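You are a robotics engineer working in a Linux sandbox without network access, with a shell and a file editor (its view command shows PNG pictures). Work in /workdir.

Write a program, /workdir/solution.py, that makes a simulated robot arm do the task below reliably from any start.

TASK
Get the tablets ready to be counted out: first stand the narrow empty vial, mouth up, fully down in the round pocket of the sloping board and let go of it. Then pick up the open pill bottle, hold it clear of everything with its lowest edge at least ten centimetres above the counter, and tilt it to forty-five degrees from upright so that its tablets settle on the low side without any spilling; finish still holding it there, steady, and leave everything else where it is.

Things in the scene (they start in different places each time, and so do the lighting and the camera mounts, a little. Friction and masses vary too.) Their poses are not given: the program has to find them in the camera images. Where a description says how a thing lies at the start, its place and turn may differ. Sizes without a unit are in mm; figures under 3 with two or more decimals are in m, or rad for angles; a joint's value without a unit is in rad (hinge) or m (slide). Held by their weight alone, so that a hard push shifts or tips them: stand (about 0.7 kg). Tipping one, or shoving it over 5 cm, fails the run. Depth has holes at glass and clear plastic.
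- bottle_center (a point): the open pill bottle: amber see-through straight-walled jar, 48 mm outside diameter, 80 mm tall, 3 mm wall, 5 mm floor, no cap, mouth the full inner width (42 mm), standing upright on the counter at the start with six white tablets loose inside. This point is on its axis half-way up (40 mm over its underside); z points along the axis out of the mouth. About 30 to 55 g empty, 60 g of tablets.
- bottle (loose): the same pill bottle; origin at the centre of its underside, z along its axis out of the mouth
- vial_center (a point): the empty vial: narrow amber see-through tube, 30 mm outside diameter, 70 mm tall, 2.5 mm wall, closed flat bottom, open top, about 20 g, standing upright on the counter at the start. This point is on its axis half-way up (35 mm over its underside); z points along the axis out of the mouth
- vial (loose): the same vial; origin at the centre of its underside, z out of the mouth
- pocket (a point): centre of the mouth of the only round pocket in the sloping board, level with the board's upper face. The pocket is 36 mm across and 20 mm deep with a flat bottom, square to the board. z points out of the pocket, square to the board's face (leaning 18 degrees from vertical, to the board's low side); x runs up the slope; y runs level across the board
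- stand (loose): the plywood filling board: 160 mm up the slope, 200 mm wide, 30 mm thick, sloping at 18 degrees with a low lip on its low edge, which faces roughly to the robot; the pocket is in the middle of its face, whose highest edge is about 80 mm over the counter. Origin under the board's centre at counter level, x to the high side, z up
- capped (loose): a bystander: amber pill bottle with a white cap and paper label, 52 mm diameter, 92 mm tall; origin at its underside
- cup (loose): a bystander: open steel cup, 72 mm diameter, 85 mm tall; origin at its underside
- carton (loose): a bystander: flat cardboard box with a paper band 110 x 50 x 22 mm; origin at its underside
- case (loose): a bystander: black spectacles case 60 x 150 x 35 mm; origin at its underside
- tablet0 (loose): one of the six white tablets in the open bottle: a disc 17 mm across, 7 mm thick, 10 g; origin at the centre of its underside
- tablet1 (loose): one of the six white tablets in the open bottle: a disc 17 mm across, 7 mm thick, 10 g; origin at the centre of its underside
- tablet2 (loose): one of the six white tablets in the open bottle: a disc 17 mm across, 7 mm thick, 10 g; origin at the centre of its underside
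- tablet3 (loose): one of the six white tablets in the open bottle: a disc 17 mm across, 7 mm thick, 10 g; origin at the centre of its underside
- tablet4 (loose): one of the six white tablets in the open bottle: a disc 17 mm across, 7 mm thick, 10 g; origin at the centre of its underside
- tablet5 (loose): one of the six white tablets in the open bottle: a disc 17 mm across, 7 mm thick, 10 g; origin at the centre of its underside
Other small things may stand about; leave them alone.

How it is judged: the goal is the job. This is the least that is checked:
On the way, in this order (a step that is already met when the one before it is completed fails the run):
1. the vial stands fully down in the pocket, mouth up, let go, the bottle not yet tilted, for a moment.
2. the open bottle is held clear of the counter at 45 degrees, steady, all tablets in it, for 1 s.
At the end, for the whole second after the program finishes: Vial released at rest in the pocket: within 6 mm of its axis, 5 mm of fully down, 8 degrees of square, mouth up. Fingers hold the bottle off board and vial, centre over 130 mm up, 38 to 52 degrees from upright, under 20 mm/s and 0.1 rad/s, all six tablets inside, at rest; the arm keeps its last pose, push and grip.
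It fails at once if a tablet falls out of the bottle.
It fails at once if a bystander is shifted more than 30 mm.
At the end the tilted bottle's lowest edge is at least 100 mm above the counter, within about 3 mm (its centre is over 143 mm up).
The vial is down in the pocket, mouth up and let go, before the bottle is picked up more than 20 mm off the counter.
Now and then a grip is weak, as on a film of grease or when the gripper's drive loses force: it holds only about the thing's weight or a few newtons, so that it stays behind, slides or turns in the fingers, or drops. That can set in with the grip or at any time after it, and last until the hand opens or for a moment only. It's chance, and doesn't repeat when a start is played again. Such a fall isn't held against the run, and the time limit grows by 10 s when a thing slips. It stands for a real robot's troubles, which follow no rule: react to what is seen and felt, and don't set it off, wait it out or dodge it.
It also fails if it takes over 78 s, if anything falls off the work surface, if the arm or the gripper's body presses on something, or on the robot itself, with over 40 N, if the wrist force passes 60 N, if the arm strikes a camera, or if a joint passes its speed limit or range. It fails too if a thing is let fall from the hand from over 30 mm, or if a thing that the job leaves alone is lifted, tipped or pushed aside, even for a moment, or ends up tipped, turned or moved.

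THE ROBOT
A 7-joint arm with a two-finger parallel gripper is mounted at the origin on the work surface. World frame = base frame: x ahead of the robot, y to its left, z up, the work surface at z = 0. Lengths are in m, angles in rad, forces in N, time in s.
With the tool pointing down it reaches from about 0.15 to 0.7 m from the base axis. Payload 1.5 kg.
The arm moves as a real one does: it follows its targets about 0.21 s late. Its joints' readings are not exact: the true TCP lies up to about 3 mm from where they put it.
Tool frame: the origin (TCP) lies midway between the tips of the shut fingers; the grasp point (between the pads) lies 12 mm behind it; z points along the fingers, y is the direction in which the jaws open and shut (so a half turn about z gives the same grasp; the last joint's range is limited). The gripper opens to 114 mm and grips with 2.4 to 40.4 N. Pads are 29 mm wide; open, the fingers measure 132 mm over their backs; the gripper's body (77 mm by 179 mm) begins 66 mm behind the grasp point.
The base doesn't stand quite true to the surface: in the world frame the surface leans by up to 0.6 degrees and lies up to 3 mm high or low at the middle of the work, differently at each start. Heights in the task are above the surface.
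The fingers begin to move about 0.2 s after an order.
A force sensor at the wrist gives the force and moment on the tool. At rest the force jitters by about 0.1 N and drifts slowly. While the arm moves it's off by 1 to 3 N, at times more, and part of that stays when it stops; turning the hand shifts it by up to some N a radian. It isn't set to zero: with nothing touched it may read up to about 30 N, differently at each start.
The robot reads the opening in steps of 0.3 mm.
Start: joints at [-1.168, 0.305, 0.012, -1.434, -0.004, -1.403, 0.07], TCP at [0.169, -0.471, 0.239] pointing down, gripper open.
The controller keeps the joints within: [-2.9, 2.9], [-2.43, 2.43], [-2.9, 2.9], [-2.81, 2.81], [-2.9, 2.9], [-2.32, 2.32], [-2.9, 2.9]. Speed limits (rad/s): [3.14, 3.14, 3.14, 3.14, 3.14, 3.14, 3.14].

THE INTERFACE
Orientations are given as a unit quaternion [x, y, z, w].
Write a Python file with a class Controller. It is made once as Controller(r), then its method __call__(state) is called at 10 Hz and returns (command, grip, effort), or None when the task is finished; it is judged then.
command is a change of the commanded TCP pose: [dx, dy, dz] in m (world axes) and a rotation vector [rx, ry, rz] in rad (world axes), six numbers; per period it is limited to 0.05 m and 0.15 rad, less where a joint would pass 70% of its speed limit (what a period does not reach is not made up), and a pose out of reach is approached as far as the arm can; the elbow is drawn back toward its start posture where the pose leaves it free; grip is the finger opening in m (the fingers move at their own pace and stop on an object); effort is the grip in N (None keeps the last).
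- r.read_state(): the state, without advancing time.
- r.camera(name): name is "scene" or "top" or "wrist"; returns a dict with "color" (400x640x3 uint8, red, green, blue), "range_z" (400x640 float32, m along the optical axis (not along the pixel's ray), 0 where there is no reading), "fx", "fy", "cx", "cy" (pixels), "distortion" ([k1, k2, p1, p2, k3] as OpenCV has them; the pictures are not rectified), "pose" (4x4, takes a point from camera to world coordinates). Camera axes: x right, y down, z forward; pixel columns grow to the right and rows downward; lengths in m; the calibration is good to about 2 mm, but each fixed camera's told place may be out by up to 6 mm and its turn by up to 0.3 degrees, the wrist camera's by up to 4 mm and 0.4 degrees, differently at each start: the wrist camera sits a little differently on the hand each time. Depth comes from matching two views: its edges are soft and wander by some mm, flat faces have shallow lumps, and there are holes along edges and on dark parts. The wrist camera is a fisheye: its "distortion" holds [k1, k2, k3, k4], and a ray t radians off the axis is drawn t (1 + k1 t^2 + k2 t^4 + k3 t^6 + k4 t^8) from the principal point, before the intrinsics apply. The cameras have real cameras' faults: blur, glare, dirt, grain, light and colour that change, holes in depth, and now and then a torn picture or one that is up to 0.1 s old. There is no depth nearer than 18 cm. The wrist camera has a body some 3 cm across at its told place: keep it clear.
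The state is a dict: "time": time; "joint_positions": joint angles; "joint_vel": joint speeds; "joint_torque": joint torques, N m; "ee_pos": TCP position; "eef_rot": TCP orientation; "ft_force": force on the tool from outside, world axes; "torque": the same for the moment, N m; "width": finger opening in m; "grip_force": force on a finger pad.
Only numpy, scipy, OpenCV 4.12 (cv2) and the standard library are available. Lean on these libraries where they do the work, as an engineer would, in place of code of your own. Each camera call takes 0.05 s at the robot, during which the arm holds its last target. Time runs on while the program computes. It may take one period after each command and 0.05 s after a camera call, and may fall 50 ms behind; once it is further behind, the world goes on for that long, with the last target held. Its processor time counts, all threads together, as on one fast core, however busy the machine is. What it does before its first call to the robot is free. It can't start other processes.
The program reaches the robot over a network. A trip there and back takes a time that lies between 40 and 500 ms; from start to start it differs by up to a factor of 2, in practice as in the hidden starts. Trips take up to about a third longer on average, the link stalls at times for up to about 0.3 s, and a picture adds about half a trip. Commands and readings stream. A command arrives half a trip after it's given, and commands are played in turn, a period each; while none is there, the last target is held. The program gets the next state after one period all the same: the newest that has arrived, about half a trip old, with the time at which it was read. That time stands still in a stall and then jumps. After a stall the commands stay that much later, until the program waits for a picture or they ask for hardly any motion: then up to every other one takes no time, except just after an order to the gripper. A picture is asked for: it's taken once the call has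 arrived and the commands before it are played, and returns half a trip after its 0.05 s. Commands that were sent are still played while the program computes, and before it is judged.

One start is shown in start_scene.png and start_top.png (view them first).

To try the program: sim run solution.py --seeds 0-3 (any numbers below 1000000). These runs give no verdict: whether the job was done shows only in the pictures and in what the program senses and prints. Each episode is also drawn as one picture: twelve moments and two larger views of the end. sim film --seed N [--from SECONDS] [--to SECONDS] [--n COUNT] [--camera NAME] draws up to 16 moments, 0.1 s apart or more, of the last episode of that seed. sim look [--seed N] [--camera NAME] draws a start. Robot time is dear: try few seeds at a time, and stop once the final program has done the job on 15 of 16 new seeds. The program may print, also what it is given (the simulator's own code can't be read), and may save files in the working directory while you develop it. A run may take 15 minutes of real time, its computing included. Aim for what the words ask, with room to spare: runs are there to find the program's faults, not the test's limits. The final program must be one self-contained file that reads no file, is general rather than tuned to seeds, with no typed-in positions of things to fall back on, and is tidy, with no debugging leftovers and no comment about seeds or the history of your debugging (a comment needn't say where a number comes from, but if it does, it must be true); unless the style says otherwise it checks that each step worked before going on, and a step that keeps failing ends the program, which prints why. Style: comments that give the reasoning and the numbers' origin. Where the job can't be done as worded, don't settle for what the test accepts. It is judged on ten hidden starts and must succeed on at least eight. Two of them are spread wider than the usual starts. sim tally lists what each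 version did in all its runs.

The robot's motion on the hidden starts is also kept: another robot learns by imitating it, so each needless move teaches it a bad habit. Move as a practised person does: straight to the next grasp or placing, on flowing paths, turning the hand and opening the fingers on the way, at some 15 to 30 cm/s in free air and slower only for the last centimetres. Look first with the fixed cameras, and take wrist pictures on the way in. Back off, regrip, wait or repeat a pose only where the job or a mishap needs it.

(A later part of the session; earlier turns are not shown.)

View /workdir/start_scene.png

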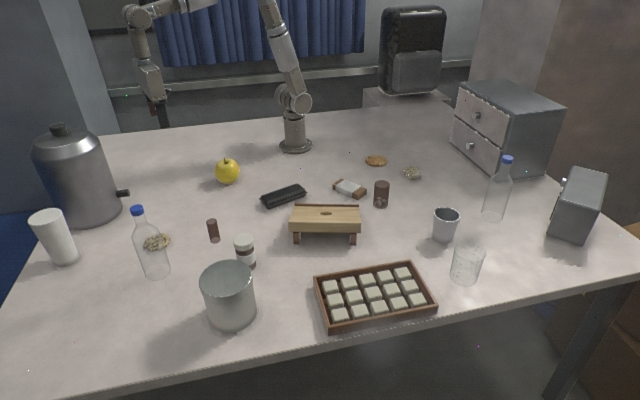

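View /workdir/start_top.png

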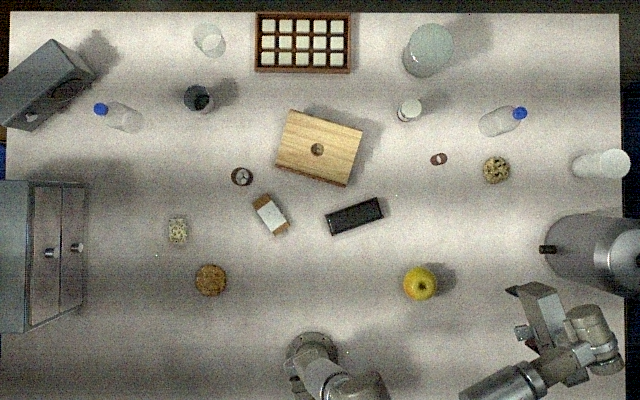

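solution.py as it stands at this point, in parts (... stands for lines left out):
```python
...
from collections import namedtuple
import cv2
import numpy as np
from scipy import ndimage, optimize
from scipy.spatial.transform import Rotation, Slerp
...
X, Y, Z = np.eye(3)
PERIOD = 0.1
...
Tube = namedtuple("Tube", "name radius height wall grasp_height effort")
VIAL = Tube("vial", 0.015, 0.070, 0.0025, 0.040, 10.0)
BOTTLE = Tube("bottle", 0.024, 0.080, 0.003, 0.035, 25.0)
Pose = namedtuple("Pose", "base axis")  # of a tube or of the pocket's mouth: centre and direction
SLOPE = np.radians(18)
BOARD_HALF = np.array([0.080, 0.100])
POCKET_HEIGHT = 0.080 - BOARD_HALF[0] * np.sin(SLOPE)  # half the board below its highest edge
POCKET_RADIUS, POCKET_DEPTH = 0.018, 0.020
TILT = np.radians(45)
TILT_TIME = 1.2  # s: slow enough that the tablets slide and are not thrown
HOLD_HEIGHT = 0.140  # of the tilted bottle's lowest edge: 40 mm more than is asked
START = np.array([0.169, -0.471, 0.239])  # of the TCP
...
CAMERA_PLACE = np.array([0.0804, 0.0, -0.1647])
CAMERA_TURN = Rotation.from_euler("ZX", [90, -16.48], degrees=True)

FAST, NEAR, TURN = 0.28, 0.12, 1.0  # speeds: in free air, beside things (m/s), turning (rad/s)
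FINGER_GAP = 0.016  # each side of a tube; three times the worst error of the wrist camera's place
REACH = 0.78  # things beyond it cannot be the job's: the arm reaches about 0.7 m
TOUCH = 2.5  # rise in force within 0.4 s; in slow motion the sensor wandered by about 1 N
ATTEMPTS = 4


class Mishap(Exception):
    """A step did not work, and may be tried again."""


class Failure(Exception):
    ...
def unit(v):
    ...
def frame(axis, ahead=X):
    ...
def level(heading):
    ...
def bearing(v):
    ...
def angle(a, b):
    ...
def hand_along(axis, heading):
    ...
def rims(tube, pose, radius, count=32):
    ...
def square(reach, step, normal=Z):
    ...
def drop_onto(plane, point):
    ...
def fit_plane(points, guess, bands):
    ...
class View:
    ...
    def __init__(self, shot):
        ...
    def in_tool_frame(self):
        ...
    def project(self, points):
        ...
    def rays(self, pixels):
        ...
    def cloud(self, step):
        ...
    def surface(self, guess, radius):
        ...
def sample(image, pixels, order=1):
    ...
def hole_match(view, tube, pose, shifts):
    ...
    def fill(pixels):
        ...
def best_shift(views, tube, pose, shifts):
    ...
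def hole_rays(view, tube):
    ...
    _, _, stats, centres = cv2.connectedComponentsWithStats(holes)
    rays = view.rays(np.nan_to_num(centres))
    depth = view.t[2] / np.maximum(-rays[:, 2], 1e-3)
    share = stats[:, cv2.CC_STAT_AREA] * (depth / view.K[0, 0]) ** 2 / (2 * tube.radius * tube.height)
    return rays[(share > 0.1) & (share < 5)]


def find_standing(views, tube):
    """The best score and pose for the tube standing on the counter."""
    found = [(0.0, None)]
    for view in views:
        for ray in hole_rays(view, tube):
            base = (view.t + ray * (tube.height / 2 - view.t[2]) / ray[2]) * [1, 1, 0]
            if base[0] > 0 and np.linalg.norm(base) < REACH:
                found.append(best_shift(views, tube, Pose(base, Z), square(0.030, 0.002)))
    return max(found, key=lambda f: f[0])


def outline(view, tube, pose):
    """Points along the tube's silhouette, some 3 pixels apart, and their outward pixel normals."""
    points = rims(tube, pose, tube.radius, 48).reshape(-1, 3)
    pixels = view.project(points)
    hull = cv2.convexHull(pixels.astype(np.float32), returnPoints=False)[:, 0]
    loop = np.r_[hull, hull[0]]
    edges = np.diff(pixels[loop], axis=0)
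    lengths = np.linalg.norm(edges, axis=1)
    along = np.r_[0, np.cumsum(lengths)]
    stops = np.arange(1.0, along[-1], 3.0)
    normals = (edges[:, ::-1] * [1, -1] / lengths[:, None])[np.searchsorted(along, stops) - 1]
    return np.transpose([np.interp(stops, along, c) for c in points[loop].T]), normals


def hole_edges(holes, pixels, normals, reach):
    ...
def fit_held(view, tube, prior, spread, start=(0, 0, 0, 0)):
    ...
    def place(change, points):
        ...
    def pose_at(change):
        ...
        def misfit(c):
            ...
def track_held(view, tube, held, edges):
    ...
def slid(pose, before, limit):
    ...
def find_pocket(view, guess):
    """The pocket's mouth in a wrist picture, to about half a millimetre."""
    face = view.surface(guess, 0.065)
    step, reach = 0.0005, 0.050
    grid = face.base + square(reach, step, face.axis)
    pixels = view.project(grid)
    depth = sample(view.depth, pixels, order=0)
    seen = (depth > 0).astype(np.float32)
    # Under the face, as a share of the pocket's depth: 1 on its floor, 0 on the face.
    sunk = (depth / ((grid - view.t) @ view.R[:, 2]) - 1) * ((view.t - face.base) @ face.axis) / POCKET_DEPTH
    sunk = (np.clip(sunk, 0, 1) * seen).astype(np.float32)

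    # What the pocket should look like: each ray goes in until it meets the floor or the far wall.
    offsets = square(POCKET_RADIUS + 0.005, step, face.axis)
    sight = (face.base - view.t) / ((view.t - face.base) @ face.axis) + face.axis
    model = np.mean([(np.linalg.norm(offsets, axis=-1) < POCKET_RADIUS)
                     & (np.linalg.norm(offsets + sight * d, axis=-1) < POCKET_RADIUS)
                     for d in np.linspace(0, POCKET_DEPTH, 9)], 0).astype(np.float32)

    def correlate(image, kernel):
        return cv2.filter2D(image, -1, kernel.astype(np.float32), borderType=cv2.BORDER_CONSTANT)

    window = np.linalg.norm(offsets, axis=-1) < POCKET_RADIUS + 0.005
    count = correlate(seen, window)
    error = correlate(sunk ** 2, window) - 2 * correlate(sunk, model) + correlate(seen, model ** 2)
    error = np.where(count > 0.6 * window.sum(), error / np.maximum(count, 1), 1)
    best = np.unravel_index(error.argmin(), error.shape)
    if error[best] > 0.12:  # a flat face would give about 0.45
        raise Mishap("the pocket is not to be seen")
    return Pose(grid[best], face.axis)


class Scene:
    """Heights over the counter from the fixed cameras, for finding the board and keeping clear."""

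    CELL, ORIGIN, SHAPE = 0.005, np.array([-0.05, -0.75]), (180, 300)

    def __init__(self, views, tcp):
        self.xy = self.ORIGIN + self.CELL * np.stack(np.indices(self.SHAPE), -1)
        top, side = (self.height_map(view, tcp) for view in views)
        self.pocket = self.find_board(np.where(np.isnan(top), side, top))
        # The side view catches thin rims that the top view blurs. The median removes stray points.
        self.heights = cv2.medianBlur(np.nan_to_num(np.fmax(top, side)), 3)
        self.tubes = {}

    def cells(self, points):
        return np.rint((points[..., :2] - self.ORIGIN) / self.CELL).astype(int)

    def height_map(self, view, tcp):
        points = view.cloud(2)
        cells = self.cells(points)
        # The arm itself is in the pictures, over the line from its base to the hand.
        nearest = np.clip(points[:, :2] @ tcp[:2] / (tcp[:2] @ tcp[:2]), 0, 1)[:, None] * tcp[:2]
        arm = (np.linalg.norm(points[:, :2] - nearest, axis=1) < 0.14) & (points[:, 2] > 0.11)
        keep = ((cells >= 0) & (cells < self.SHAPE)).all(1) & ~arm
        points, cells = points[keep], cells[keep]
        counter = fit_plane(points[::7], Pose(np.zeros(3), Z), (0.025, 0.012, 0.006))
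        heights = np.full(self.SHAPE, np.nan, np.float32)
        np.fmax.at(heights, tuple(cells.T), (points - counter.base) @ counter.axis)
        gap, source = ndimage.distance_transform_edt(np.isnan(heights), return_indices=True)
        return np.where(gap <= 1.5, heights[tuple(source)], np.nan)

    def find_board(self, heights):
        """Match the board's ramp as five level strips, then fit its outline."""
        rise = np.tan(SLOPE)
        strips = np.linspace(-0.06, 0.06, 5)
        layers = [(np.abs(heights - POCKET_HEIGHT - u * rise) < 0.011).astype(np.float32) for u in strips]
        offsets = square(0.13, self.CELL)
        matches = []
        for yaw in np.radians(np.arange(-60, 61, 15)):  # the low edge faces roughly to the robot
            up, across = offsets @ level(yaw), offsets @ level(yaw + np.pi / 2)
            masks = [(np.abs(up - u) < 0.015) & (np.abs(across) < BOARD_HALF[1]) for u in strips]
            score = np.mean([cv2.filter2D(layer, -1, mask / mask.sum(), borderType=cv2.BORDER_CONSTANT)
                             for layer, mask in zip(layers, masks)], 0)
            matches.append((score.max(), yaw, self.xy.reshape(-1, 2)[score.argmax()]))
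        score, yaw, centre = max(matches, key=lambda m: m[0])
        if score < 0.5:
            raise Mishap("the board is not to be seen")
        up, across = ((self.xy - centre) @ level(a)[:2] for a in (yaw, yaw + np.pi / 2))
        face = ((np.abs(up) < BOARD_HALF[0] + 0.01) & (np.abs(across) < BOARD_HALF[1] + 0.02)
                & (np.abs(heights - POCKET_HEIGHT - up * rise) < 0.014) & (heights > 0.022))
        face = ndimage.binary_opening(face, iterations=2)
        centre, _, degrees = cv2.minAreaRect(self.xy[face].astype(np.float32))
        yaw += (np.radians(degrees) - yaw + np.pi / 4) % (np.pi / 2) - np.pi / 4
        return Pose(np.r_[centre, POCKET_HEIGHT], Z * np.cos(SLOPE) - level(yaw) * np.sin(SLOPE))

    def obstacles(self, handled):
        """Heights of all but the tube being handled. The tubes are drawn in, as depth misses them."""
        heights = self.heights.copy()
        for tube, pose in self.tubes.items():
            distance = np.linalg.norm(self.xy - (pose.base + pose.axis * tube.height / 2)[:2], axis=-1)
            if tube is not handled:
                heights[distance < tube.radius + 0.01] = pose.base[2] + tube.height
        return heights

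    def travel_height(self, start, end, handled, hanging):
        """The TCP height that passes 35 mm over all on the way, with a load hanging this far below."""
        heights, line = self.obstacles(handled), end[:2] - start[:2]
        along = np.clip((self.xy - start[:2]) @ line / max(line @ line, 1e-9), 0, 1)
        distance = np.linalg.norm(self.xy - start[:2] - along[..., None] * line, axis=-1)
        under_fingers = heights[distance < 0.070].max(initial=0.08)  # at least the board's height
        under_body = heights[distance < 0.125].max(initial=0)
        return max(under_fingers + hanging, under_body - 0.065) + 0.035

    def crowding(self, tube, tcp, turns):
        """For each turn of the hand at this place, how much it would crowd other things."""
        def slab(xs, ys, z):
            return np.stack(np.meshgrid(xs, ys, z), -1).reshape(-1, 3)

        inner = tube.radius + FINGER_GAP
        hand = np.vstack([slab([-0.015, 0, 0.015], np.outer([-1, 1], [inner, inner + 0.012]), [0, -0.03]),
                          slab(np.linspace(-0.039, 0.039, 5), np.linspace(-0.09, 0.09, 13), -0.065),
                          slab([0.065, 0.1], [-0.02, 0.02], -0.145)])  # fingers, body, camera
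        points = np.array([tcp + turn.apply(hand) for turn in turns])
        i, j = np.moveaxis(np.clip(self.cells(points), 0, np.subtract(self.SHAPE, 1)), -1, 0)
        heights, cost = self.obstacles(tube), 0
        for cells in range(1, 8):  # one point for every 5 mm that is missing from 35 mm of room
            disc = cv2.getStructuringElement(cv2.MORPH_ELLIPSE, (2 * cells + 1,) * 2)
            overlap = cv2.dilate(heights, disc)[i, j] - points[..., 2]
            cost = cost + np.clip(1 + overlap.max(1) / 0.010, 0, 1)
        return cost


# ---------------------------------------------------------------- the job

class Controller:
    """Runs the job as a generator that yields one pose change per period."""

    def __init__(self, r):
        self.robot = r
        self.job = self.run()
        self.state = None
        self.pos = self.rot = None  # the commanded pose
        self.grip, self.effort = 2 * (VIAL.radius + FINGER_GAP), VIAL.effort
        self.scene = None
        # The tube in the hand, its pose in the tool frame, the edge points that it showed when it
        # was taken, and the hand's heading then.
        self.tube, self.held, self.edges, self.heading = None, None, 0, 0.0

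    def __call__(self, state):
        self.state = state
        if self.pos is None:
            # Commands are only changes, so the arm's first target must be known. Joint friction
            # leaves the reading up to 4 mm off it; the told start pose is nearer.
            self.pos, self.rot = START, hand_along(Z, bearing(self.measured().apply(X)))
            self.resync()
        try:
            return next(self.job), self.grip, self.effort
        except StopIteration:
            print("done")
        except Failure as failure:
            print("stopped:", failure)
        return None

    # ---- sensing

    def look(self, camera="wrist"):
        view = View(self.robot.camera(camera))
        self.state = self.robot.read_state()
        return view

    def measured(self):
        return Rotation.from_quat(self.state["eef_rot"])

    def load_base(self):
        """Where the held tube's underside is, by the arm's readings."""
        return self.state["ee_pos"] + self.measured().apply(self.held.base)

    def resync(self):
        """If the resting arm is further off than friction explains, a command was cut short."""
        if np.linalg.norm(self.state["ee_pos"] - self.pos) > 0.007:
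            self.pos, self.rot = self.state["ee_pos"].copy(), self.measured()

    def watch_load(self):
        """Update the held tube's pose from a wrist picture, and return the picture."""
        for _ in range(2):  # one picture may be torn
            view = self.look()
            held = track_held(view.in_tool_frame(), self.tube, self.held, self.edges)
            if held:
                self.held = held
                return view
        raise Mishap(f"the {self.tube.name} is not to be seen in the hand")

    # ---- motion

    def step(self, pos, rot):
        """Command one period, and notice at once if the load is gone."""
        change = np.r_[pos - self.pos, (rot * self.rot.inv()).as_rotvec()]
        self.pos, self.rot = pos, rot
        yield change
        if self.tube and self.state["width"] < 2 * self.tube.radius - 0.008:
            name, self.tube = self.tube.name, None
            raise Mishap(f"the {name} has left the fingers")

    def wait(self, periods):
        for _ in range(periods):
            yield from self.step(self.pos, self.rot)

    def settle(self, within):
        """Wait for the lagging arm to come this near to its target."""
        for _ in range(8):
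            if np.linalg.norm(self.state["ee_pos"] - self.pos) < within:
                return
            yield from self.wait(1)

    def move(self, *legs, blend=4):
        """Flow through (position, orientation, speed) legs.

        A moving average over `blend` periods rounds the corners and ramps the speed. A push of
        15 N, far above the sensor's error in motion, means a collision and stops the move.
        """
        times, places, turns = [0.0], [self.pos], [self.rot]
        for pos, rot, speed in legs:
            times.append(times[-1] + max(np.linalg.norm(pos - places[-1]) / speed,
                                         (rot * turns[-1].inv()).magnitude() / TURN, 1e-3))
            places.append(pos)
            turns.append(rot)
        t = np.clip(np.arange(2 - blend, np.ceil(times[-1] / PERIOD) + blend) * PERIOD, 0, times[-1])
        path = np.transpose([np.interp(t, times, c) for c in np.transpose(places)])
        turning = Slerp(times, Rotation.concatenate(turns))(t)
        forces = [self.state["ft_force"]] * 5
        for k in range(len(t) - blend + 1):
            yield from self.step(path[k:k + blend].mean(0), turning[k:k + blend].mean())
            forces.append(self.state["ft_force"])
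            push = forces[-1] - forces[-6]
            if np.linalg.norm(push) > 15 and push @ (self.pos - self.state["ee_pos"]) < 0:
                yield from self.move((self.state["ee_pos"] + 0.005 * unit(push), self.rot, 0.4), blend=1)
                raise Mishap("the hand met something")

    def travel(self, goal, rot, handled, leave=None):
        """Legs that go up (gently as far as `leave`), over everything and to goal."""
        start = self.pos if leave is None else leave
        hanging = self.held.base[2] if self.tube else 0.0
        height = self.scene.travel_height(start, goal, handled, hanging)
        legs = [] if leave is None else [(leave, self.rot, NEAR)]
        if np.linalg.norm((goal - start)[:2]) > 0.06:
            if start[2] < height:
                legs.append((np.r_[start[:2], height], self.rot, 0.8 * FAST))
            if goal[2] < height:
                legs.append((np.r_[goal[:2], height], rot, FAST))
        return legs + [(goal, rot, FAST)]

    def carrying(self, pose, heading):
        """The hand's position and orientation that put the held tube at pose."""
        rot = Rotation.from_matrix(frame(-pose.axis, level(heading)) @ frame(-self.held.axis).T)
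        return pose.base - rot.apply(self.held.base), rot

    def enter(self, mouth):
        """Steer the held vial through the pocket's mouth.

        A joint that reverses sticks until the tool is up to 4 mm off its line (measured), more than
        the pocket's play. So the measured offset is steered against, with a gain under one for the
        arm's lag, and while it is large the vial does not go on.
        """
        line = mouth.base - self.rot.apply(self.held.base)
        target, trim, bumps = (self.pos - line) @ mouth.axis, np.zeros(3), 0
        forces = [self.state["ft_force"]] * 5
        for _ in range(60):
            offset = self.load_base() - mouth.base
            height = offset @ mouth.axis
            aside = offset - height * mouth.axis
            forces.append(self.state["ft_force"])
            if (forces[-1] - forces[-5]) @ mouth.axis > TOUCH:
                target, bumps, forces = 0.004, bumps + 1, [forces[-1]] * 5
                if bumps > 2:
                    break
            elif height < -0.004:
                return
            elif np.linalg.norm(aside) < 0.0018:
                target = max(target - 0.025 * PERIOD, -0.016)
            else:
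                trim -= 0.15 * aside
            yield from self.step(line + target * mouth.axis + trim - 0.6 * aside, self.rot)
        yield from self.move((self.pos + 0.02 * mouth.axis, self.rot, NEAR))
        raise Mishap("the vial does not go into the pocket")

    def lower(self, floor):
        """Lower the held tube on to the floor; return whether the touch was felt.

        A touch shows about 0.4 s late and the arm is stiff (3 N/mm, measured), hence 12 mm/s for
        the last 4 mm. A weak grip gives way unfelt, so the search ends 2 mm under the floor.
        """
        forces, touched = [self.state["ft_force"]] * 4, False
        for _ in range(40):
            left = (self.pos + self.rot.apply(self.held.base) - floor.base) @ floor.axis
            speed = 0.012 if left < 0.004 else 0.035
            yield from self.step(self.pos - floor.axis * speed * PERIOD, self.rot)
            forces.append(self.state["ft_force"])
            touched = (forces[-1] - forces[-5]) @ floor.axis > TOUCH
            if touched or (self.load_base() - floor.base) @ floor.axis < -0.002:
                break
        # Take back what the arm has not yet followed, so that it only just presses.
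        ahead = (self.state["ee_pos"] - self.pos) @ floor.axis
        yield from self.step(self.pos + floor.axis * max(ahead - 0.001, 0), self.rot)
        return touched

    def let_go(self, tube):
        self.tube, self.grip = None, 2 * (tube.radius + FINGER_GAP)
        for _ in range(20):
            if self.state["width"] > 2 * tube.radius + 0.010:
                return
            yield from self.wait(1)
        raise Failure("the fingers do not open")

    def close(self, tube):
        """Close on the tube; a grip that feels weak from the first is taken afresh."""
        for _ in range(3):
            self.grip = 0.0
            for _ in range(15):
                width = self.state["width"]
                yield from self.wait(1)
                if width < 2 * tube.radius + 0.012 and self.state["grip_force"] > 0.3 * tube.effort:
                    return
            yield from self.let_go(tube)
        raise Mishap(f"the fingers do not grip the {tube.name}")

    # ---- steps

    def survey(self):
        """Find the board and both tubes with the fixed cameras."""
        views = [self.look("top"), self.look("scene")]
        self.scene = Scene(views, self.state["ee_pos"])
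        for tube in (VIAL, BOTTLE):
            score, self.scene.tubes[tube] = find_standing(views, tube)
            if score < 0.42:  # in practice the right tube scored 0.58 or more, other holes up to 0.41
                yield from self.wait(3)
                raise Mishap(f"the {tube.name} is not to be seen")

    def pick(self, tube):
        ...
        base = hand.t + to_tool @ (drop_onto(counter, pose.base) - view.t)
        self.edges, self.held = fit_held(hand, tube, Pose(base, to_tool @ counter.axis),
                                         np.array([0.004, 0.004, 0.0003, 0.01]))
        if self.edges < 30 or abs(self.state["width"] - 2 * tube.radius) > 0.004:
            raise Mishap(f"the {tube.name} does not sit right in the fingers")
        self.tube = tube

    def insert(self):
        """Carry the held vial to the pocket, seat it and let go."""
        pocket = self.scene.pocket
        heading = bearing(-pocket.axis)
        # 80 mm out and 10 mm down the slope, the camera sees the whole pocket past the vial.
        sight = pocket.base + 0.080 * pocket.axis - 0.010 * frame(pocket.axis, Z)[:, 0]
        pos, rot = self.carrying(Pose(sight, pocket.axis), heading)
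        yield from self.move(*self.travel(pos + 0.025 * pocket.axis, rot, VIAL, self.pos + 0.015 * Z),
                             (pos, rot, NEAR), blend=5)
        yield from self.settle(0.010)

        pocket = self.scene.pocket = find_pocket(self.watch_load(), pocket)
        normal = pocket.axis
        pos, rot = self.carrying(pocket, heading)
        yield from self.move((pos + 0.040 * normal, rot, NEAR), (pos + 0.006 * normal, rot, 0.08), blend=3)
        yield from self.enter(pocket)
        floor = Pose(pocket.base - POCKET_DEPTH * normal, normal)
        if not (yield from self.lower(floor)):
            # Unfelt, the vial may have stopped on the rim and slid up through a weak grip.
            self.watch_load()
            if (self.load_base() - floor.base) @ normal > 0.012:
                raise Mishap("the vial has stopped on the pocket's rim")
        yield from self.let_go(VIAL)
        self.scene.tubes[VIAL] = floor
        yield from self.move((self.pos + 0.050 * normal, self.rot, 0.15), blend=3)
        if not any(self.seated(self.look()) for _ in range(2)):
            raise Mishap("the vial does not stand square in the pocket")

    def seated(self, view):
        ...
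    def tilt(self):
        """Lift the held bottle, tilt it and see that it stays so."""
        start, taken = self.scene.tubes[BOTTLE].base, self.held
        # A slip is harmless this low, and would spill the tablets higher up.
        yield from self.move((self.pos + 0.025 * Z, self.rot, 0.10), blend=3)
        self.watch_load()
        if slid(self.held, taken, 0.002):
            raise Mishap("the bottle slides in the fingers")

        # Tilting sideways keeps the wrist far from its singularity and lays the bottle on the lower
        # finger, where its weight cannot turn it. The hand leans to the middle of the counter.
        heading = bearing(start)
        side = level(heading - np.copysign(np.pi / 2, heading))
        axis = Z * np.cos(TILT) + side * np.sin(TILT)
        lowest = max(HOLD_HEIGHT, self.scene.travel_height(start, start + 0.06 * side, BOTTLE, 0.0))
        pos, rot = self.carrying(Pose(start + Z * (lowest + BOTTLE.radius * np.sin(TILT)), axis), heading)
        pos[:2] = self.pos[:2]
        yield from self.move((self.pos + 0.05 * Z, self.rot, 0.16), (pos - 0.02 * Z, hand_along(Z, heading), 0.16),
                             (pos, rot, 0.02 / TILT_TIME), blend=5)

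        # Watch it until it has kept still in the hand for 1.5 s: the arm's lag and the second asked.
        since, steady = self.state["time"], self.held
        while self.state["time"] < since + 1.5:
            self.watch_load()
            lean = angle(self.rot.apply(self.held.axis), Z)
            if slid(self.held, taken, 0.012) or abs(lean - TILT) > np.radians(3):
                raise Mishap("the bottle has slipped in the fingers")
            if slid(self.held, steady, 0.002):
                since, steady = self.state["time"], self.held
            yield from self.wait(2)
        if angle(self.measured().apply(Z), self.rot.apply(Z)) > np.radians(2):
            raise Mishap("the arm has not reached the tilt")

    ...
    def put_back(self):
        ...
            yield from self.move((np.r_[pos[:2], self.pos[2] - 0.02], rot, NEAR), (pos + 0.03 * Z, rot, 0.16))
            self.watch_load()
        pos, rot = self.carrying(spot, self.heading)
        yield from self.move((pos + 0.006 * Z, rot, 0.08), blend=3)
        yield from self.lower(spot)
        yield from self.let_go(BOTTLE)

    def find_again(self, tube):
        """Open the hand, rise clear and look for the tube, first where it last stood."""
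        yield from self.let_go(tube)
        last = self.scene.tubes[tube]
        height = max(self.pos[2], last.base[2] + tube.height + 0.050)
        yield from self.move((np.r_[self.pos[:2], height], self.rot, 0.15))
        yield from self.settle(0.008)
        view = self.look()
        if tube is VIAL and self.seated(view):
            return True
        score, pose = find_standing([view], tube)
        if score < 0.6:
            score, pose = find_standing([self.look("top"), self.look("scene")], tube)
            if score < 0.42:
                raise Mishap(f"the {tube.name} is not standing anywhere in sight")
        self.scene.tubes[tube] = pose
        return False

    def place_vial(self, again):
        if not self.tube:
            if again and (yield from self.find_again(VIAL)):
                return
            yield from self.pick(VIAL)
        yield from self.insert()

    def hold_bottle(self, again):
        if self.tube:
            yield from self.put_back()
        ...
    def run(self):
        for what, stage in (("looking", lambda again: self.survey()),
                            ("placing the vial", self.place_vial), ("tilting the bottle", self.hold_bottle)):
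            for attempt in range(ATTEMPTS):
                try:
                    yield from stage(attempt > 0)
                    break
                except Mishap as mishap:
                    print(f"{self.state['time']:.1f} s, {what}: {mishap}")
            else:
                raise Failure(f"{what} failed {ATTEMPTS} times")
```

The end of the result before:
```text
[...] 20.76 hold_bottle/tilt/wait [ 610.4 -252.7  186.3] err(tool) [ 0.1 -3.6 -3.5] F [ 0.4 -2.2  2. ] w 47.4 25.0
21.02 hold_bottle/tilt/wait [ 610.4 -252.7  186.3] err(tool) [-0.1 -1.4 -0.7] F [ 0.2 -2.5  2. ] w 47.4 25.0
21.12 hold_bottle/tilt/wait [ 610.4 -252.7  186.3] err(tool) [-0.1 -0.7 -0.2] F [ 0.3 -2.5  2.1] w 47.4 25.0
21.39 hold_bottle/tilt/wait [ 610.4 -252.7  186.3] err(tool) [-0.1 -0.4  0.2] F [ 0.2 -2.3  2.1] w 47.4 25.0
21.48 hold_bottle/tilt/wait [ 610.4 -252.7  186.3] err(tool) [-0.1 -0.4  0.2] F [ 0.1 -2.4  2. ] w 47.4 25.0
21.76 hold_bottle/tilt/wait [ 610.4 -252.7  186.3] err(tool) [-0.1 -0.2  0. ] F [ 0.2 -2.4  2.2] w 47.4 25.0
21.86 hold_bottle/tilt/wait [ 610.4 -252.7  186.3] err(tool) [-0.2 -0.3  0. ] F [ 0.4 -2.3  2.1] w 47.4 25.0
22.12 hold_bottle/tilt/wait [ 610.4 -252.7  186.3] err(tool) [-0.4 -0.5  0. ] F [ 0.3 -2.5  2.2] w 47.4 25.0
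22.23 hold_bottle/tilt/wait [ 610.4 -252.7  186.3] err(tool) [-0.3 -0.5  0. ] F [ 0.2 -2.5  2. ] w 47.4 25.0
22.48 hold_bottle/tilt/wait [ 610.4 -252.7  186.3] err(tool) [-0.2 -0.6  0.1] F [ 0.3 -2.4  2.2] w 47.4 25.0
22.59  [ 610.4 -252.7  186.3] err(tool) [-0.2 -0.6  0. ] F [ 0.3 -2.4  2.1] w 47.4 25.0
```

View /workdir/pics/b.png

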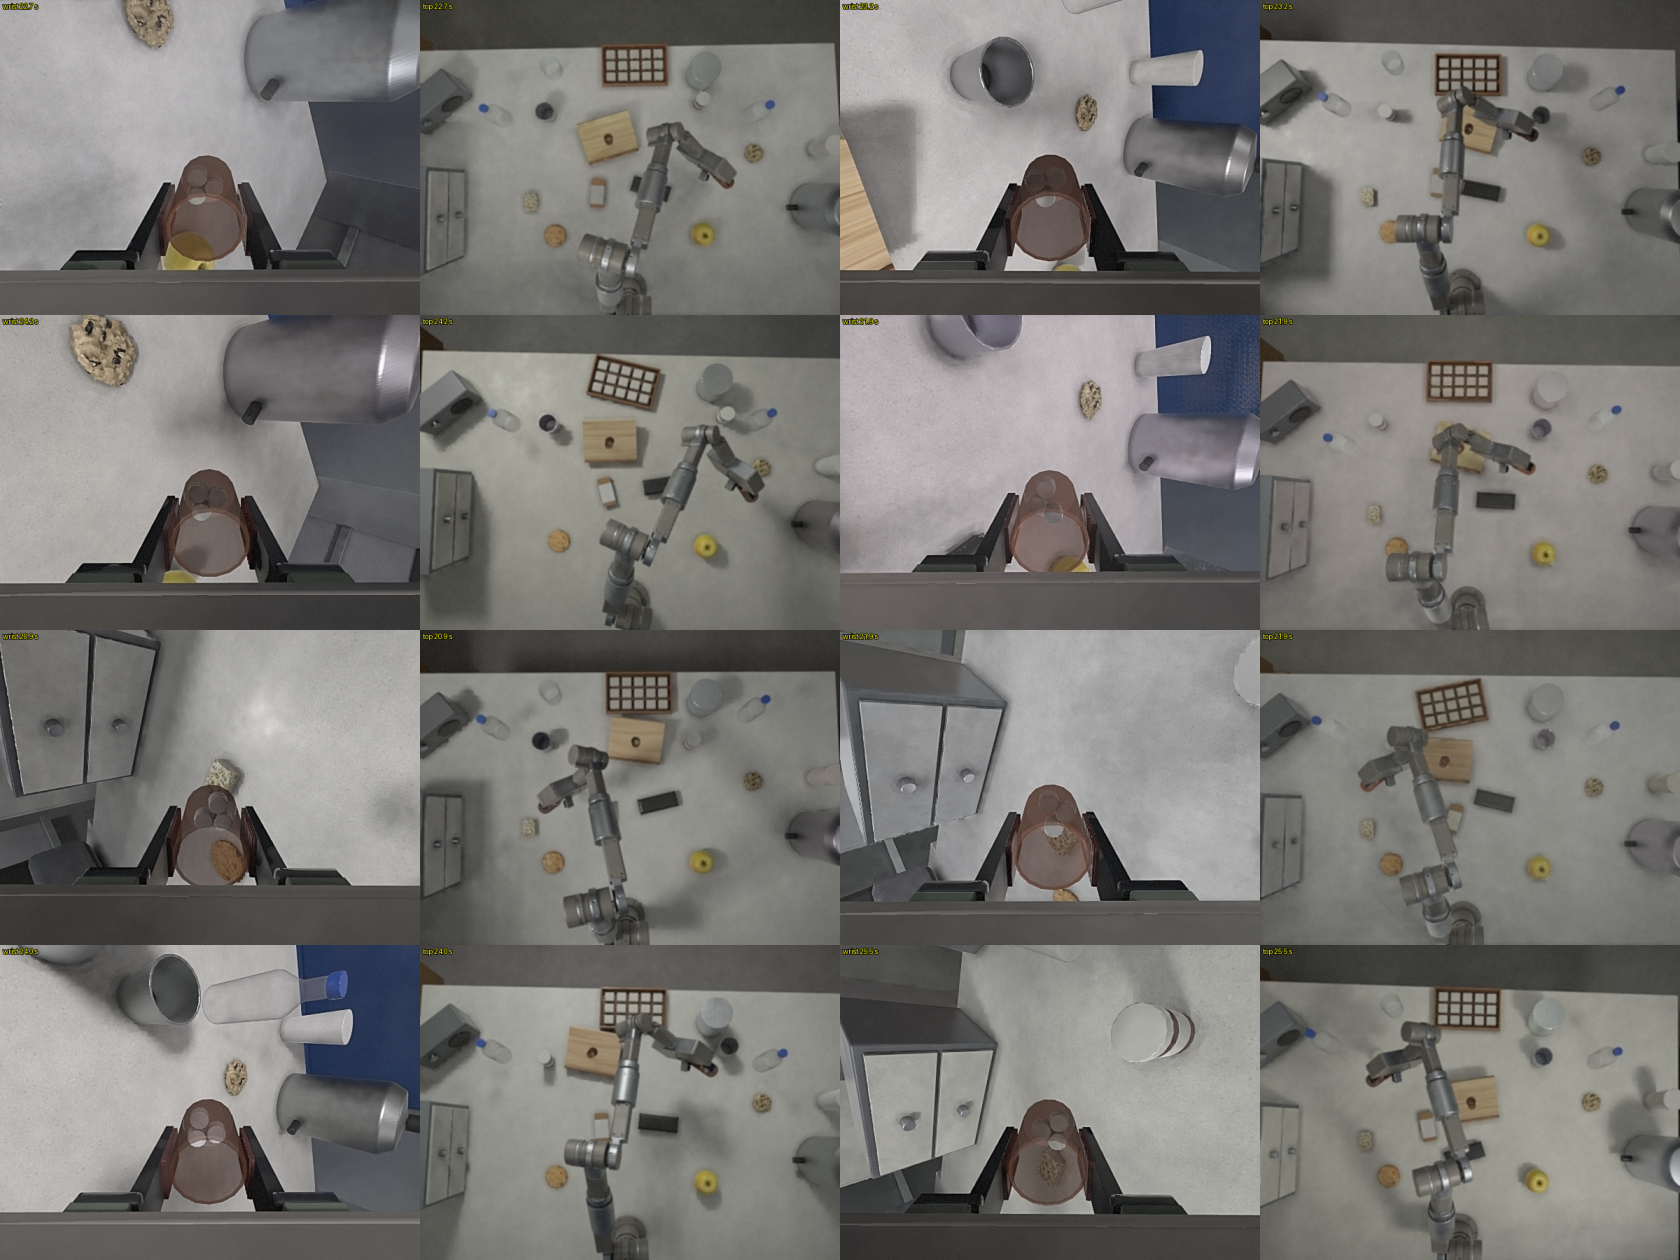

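```bash
cd /workdir; python3 - <<'E'
s=open('solution.py').read()
def rep(a,b):
    global s
    assert s.count(a)==1,(s.count(a),a); s=s.replace(a,b)
def between(a,b,new):
    global s
    i=s.index(a); j=s.index(b,i); s=s[:i]+new+s[j:]
between('def find_standing','def outline','''def find_standing(views, tube, avoid=()):
    """The best score and pose for the tube standing on the counter, away from the places to avoid."""
    found = [(0.0, None)]
    for view in views:
        for ray in hole_rays(view, tube):
            base = (view.t + ray * (tube.height / 2 - view.t[2]) / ray[2]) * [1, 1, 0]
            if base[0] > 0 and np.linalg.norm(base) < REACH:
                score, pose = best_shift(views, tube, Pose(base, Z), square(0.030, 0.002))
                if all(np.linalg.norm(pose.base - place) > 0.030 for place in avoid):
                    found.append((score, pose))
    return max(found, key=lambda f: f[0])


''')
rep('''ATTEMPTS = 4
''','''# Least hole scores. In trials the right tube scored over 0.55 in the fixed cameras, where stray
# holes stayed under 0.42, and over 0.85 from the wrist, which has the last word.
FAIR_MATCH, SURE_MATCH = 0.35, 0.6
ATTEMPTS = 4
''')
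rep('''slab([0.065, 0.1], [-0.02, 0.02], -0.145)])  # fingers, body, camera''','''slab([-0.08, 0.065, 0.1], [-0.02, 0.02], -0.145)])  # fingers, body, camera''')
rep('''        self.scene = None
''','''        self.scene = None
        self.empty_places = []  # where the fixed cameras saw a tube and the wrist camera did not
''')
rep('''        self.tube, self.held, self.edges, self.heading = None, None, 0, 0.0
''','''        self.tube, self.held, self.edges, self.heading = None, None, 0, 0.0
        self.least_grip = 0.0  # under this force on the pads, the move in hand is broken off
''')
rep('''        """Command one period, and notice at once if the load is gone."""''','''        """Command one period, and notice at once if the load is gone or the grip fails."""''')
rep('''            name, self.tube = self.tube.name, None
            raise Mishap(f"the {name} has left the fingers")
''','''            name, self.tube = self.tube.name, None
            raise Mishap(f"the {name} has left the fingers")
        if self.tube and self.state["grip_force"] < self.least_grip:
            raise Mishap("the grip has lost its force")
''')
between('    def close(self','    # ---- steps','''    def close(self, tube):
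        """Close on the tube and return a picture of it; a grip that feels weak is taken afresh."""
        firm = 0.3 * tube.effort
        for _ in range(3):
            self.grip = 0.0
            for _ in range(12):  # the fingers need about 0.7 s
                yield from self.wait(1)
                if self.state["grip_force"] > firm:
                    break
            view = self.look()
            if abs(self.state["width"] - 2 * tube.radius) > 0.004:
                break
            if self.state["grip_force"] > firm:
                return view
            yield from self.let_go(tube)
        raise Mishap(f"the fingers do not grip the {tube.name}")

''')
between('        for tube in (VIAL, BOTTLE):\n            score','    def insert','''        for tube in (BOTTLE, VIAL):  # the larger first, so that it is not taken for the smaller
            score, pose = find_standing(views, tube, self.taken_places(tube))
            if score < FAIR_MATCH:
                yield from self.wait(3)  # glare comes and goes
                raise Mishap(f"the {tube.name} is not to be seen")
            self.scene.tubes[tube] = pose

    def taken_places(self, tube):
        return self.empty_places + [pose.base for other, pose in self.scene.tubes.items() if other is not tube]

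    def pick(self, tube):
        """Go to the standing tube, sight it on the way down and close on it."""
        pose = self.scene.tubes[tube]
        in_pocket = pose.base is self.scene.floor.base  # only after a mishap
        up, sunk = (pose.axis, POCKET_DEPTH) if in_pocket else (Z, 0.0)
        offsets = np.radians(np.arange(-90, 91, 15))
        headings = bearing(-up if in_pocket else pose.base) + offsets
        turns = [hand_along(up, heading) for heading in headings]
        # A quarter turn of the hand is worth about 12 mm of room.
        cost = self.scene.crowding(tube, pose.base + up * tube.grasp_height, turns) + 1.5 * np.abs(offsets)
        self.heading, rot = headings[cost.argmin()], turns[cost.argmin()]
        self.grip, self.effort = 2 * (tube.radius + FINGER_GAP), tube.effort
        hover = pose.base + up * (tube.height + 0.050)
        if np.linalg.norm(hover - self.pos) > 0.08:
            # Coming straight down, a picture that is a little old still gives the right place.
            yield from self.move(*self.travel(hover + 0.05 * up, rot, tube), (hover, rot, 0.15), blend=5)
        else:
            yield from self.move((hover, rot, NEAR))

        def footing(view):
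            surface = view.surface(Pose(pose.base + sunk * up, up), 0.065 if in_pocket else 0.12)
            return Pose(surface.base - sunk * up, surface.axis)

        for _ in range(2):  # one picture may be torn
            view = self.look()
            ground = footing(view)
            score, seen = best_shift([view], tube, ground, square(0.030, 0.0005, ground.axis))
            if score > SURE_MATCH:
                break
        else:
            self.empty_places.append(pose.base)
            raise Mishap(f"the {tube.name} is not where it was expected")
        pose = seen
        if not in_pocket:
            self.scene.tubes[tube] = pose
        yield from self.move((pose.base + up * (tube.height + 0.025), rot, NEAR),
                             (pose.base + up * tube.grasp_height, rot, NEAR), blend=3)
        view = yield from self.close(tube)
        self.resync()

        # It still stands, which fixes its height in the hand and, on the counter, its lean too.
        hand, ground = view.in_tool_frame(), footing(view)
        to_tool = hand.R @ view.R.T
        prior = Pose(hand.t + to_tool @ (ground.base - view.t), to_tool @ ground.axis)
        self.edges, self.held = fit_held(hand, tube, prior,
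                                         np.array([0.004, 0.004, 0.0003, 0.2 if in_pocket else 0.01]))
        if self.edges < 30:  # a good grasp shows about 70 or more
            raise Mishap(f"the {tube.name} does not sit right in the fingers")
        self.tube = tube

''')
between('        pocket = self.scene.pocket = find_pocket','        # Tilting sideways','''        self.scene.set_pocket(find_pocket(self.watch_load(), pocket))
        pocket, floor, normal = self.scene.pocket, self.scene.floor, self.scene.pocket.axis
        pos, rot = self.carrying(pocket, heading)
        yield from self.move((pos + 0.040 * normal, rot, NEAR), (pos + 0.006 * normal, rot, 0.08), blend=3)
        yield from self.enter(pocket)
        if not (yield from self.lower(floor)):
            # Unfelt, the vial may have stopped on the rim and slid up through a weak grip.
            self.watch_load()
            if (self.load_base() - floor.base) @ normal > 0.012:
                raise Mishap("the vial has stopped on the pocket's rim")
        yield from self.let_go(VIAL)
        self.scene.tubes[VIAL] = floor
        rise = VIAL.height + 0.020 - (self.pos - floor.base) @ normal  # the tips clear its mouth by 20 mm
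        yield from self.move((self.pos + rise * normal, self.rot, 0.15), blend=3)
        if not any(self.seated(self.look()) for _ in range(2)):
            raise Mishap("the vial does not stand square in the pocket")

    def seated(self, view):
        """Whether the vial stands in the pocket: it has 3 mm of play, and a lean looks like more."""
        floor = self.scene.floor
        score, seen = best_shift([view], VIAL, floor, square(0.020, 0.0005, floor.axis))
        return score > SURE_MATCH and not slid(seen, floor, 0.005)

    def tilt(self):
        """Lift the held bottle, tilt it and see that it stays so."""
        start, taken = self.scene.tubes[BOTTLE].base, self.held
        self.least_grip = 2.0  # the full bottle weighs about 1 N
        # A slip is harmless this low, and would spill the tablets higher up.
        yield from self.move((self.pos + 0.025 * Z, self.rot, 0.10), blend=3)
        self.watch_load()
        if slid(self.held, taken, 0.003):
            raise Mishap("the bottle slides in the fingers")

''')
between('        lowest = max(HOLD','        # Watch it until','''        clear = self.scene.travel_height(start, start + 0.06 * side, BOTTLE, 0.0)
        base = start + Z * (max(HOLD_HEIGHT, clear) + BOTTLE.radius * np.sin(TILT))
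        pos, rot = self.carrying(Pose(base, axis), heading)
        pos[:2] = self.pos[:2]
        yield from self.move((np.r_[pos[:2], clear], self.rot, 0.16),
                             (pos - 0.02 * Z, hand_along(Z, heading), 0.16),
                             (pos, rot, 0.02 / TILT_TIME), blend=5)

''')
between('    def find_again','    def place_vial','''    def find_again(self, tube):
        """Open the hand, rise clear and look for the tube; return True if it is seated in the pocket."""
        yield from self.let_go(tube)
        last = self.scene.tubes[tube]
        height = max(self.pos[2], last.base[2] + tube.height + 0.050)
        yield from self.move((np.r_[self.pos[:2], height], self.rot, 0.15))
        yield from self.settle(0.008)
        view = self.look()
        if tube is VIAL:
            floor = self.scene.floor
            if best_shift([view], VIAL, floor, square(0.020, 0.0005, floor.axis))[0] > SURE_MATCH:
                self.scene.tubes[VIAL] = floor
                return self.seated(view)
        score, pose = find_standing([view], tube)
        if score < SURE_MATCH:
            score, pose = find_standing([self.look("top"), self.look("scene")], tube, self.taken_places(tube))
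        if score > FAIR_MATCH:
            self.scene.tubes[tube] = pose
        elif any(place is last.base for place in self.empty_places):
            raise Mishap(f"the {tube.name} is not standing anywhere in sight")
        return False  # if it was not seen, the hand may hide it where it last stood

''')
rep('''                except Mishap as mishap:
''','''                except Mishap as mishap:
                    self.least_grip = 0.0
''')
rep('''        self.pocket = self.find_board(np.where(np.isnan(top), side, top))
''','''        self.set_pocket(self.find_board(np.where(np.isnan(top), side, top)))
''')
rep('''    def cells(self, points):''','''    def set_pocket(self, pocket):
        self.pocket, self.floor = pocket, Pose(pocket.base - POCKET_DEPTH * pocket.axis, pocket.axis)

    def cells(self, points):''')
rep('in_pocket = pose.base is self.scene.floor.base','in_pocket = pose is self.scene.floor')
open('solution.py','w').write(s)
E
cat solution.py dev_tail.py > dev.py; sim run dev.py --seeds 9-20 | grep -v -e drawn -e printed -e best_shift
```

```text
seed 9: ran (20.85 s, 0.23 s of it while the program computed)
  peaks (forces smoothed over 0.04 s; joint_speed as a share of its limit): {'wrist_N': 12.6, 'joint_speed': 0.21}
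       find_pocket [ 0.569 -0.086  0.056] d=[-5.699 -4.399  0.866] ang=0.5
       enter 0.7 s [-0.052  0.207 -4.128]
       lower touched True [ 0.519  0.238 -0.964] t=9.3
    done
    log 073210 t 19.45 weak []
seed 10: ran (22.37 s, 0.19 s of it while the program computed)
  peaks (forces smoothed over 0.04 s; joint_speed as a share of its limit): {'wrist_N': 14.21, 'joint_speed': 0.27}
       find_pocket [0.534 0.069 0.054] d=[-1.904 -2.533 -1.131] ang=0.6
       enter 0.7 s [-0.282  0.717 -4.488]
       lower touched True [ 0.457  0.163 -0.883] t=11.5
    done
    log 045823 t 20.9833 weak []
seed 11: ran (22.31 s, 0.18 s of it while the program computed)
  peaks (forces smoothed over 0.04 s; joint_speed as a share of its limit): {'wrist_N': 17.12, 'joint_speed': 0.29}
       find_pocket [ 0.452 -0.047  0.052] d=[ 3.331  4.088 -3.465] ang=0.8
       enter 1.1 s [-0.682 -0.032 -4.216]
       lower touched True [ 2.705  0.472 -1.773] t=10.6
    done
    log 109047 t 20.8917 weak []
seed 12: ran (22.87 s, 0.17 s of it while the program computed)
  peaks (forces smoothed over 0.04 s; joint_speed as a share of its limit): {'wrist_N': 9.23, 'joint_speed': 0.25}
       find_pocket [0.669 0.108 0.059] d=[-1.421 -8.513  4.151] ang=1.0
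       enter 0.7 s [-0.123  0.18  -4.544]
       lower touched True [ 0.566  0.396 -0.739] t=11.5
    done
    log 054519 t 21.4917 weak []
seed 13: ran (22.33 s, 0.16 s of it while the program computed)
  peaks (forces smoothed over 0.04 s; joint_speed as a share of its limit): {'wrist_N': 10.06, 'joint_speed': 0.17}
       find_pocket [0.655 0.017 0.056] d=[-10.919 -11.161   0.408] ang=0.5
       enter 0.7 s [-0.218  0.588 -5.083]
       lower touched True [ 1.303 -0.473 -0.806] t=10.8
    done
    log 032997 t 20.9667 weak []
seed 14: ran (22.42 s, 0.16 s of it while the program computed)
  peaks (forces smoothed over 0.04 s; joint_speed as a share of its limit): {'wrist_N': 8.92, 'joint_speed': 0.31}
       find_pocket [0.6   0.001 0.055] d=[ 1.423 -3.027 -0.054] ang=0.9
       enter 0.7 s [-1.626  0.516 -5.176]
       lower touched True [ 2.121 -0.163 -0.856] t=9.8
    done
    log 089936 t 21.0333 weak []
seed 15: ran (21.03 s, 0.15 s of it while the program computed)
  peaks (forces smoothed over 0.04 s; joint_speed as a share of its limit): {'wrist_N': 9.99, 'joint_speed': 0.28}
       find_pocket [ 0.582 -0.018  0.055] d=[ 1.906  2.041 -0.343] ang=0.8
       enter 0.7 s [-0.579  0.184 -4.619]
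       lower touched True [ 0.757  0.143 -0.86 ] t=9.9
    done
    log 033389 t 19.6333 weak []
seed 16: ran (22.82 s, 0.17 s of it while the program computed)
  peaks (forces smoothed over 0.04 s; joint_speed as a share of its limit): {'wrist_N': 11.11, 'joint_speed': 0.19}
       find_pocket [ 0.578 -0.096  0.059] d=[2.374 4.526 3.343] ang=1.0
       enter 0.7 s [-0.109 -0.049 -4.065]
       lower touched True [ 0.614  0.45  -0.704] t=11.3
    done
    log 079090 t 21.425 weak []
seed 17: ran (21.22 s, 0.15 s of it while the program computed)
  peaks (forces smoothed over 0.04 s; joint_speed as a share of its limit): {'wrist_N': 6.94, 'joint_speed': 0.2}
       find_pocket [ 0.661 -0.064  0.06 ] d=[ 4.737 -3.964  4.691] ang=0.7
       enter 0.7 s [-0.012  0.244 -4.433]
       lower touched True [ 0.916  0.23  -0.894] t=9.7
    done
    log 183958 t 19.8333 weak []
seed 18: ran (21.05 s, 0.2 s of it while the program computed)
  peaks (forces smoothed over 0.04 s; joint_speed as a share of its limit): {'wrist_N': 14.7, 'joint_speed': 0.3}
       find_pocket [0.524 0.066 0.06 ] d=[-7.591 -6.184  4.645] ang=1.0
       enter 0.7 s [-0.233  0.215 -5.123]
       lower touched True [ 0.126  0.233 -1.084] t=10.0
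    done
    log 077874 t 19.6833 weak [(15, 7.8)]
seed 19: ran (21.11 s, 0.17 s of it while the program computed)
  peaks (forces smoothed over 0.04 s; joint_speed as a share of its limit): {'wrist_N': 12.02, 'joint_speed': 0.31}
       find_pocket [0.518 0.021 0.054] d=[-8.536 -3.226 -1.543] ang=1.2
       enter 0.7 s [-0.13   0.328 -5.301]
       lower touched True [-0.235 -0.016 -0.407] t=9.9
    done
    log 058075 t 19.75 weak []
seed 20: ran (21.37 s, 0.25 s of it while the program computed)
  peaks (forces smoothed over 0.04 s; joint_speed as a share of its limit): {'wrist_N': 13.86, 'joint_speed': 0.34}
       find_pocket [0.463 0.005 0.058] d=[0.    0.    2.805] ang=0.7
       enter 1.0 s [-1.972  0.143 -4.107]
       lower touched True [ 3.647  0.78  -1.381] t=10.2
    done
    log 155470 t 19.9833 weak []
12 run
```

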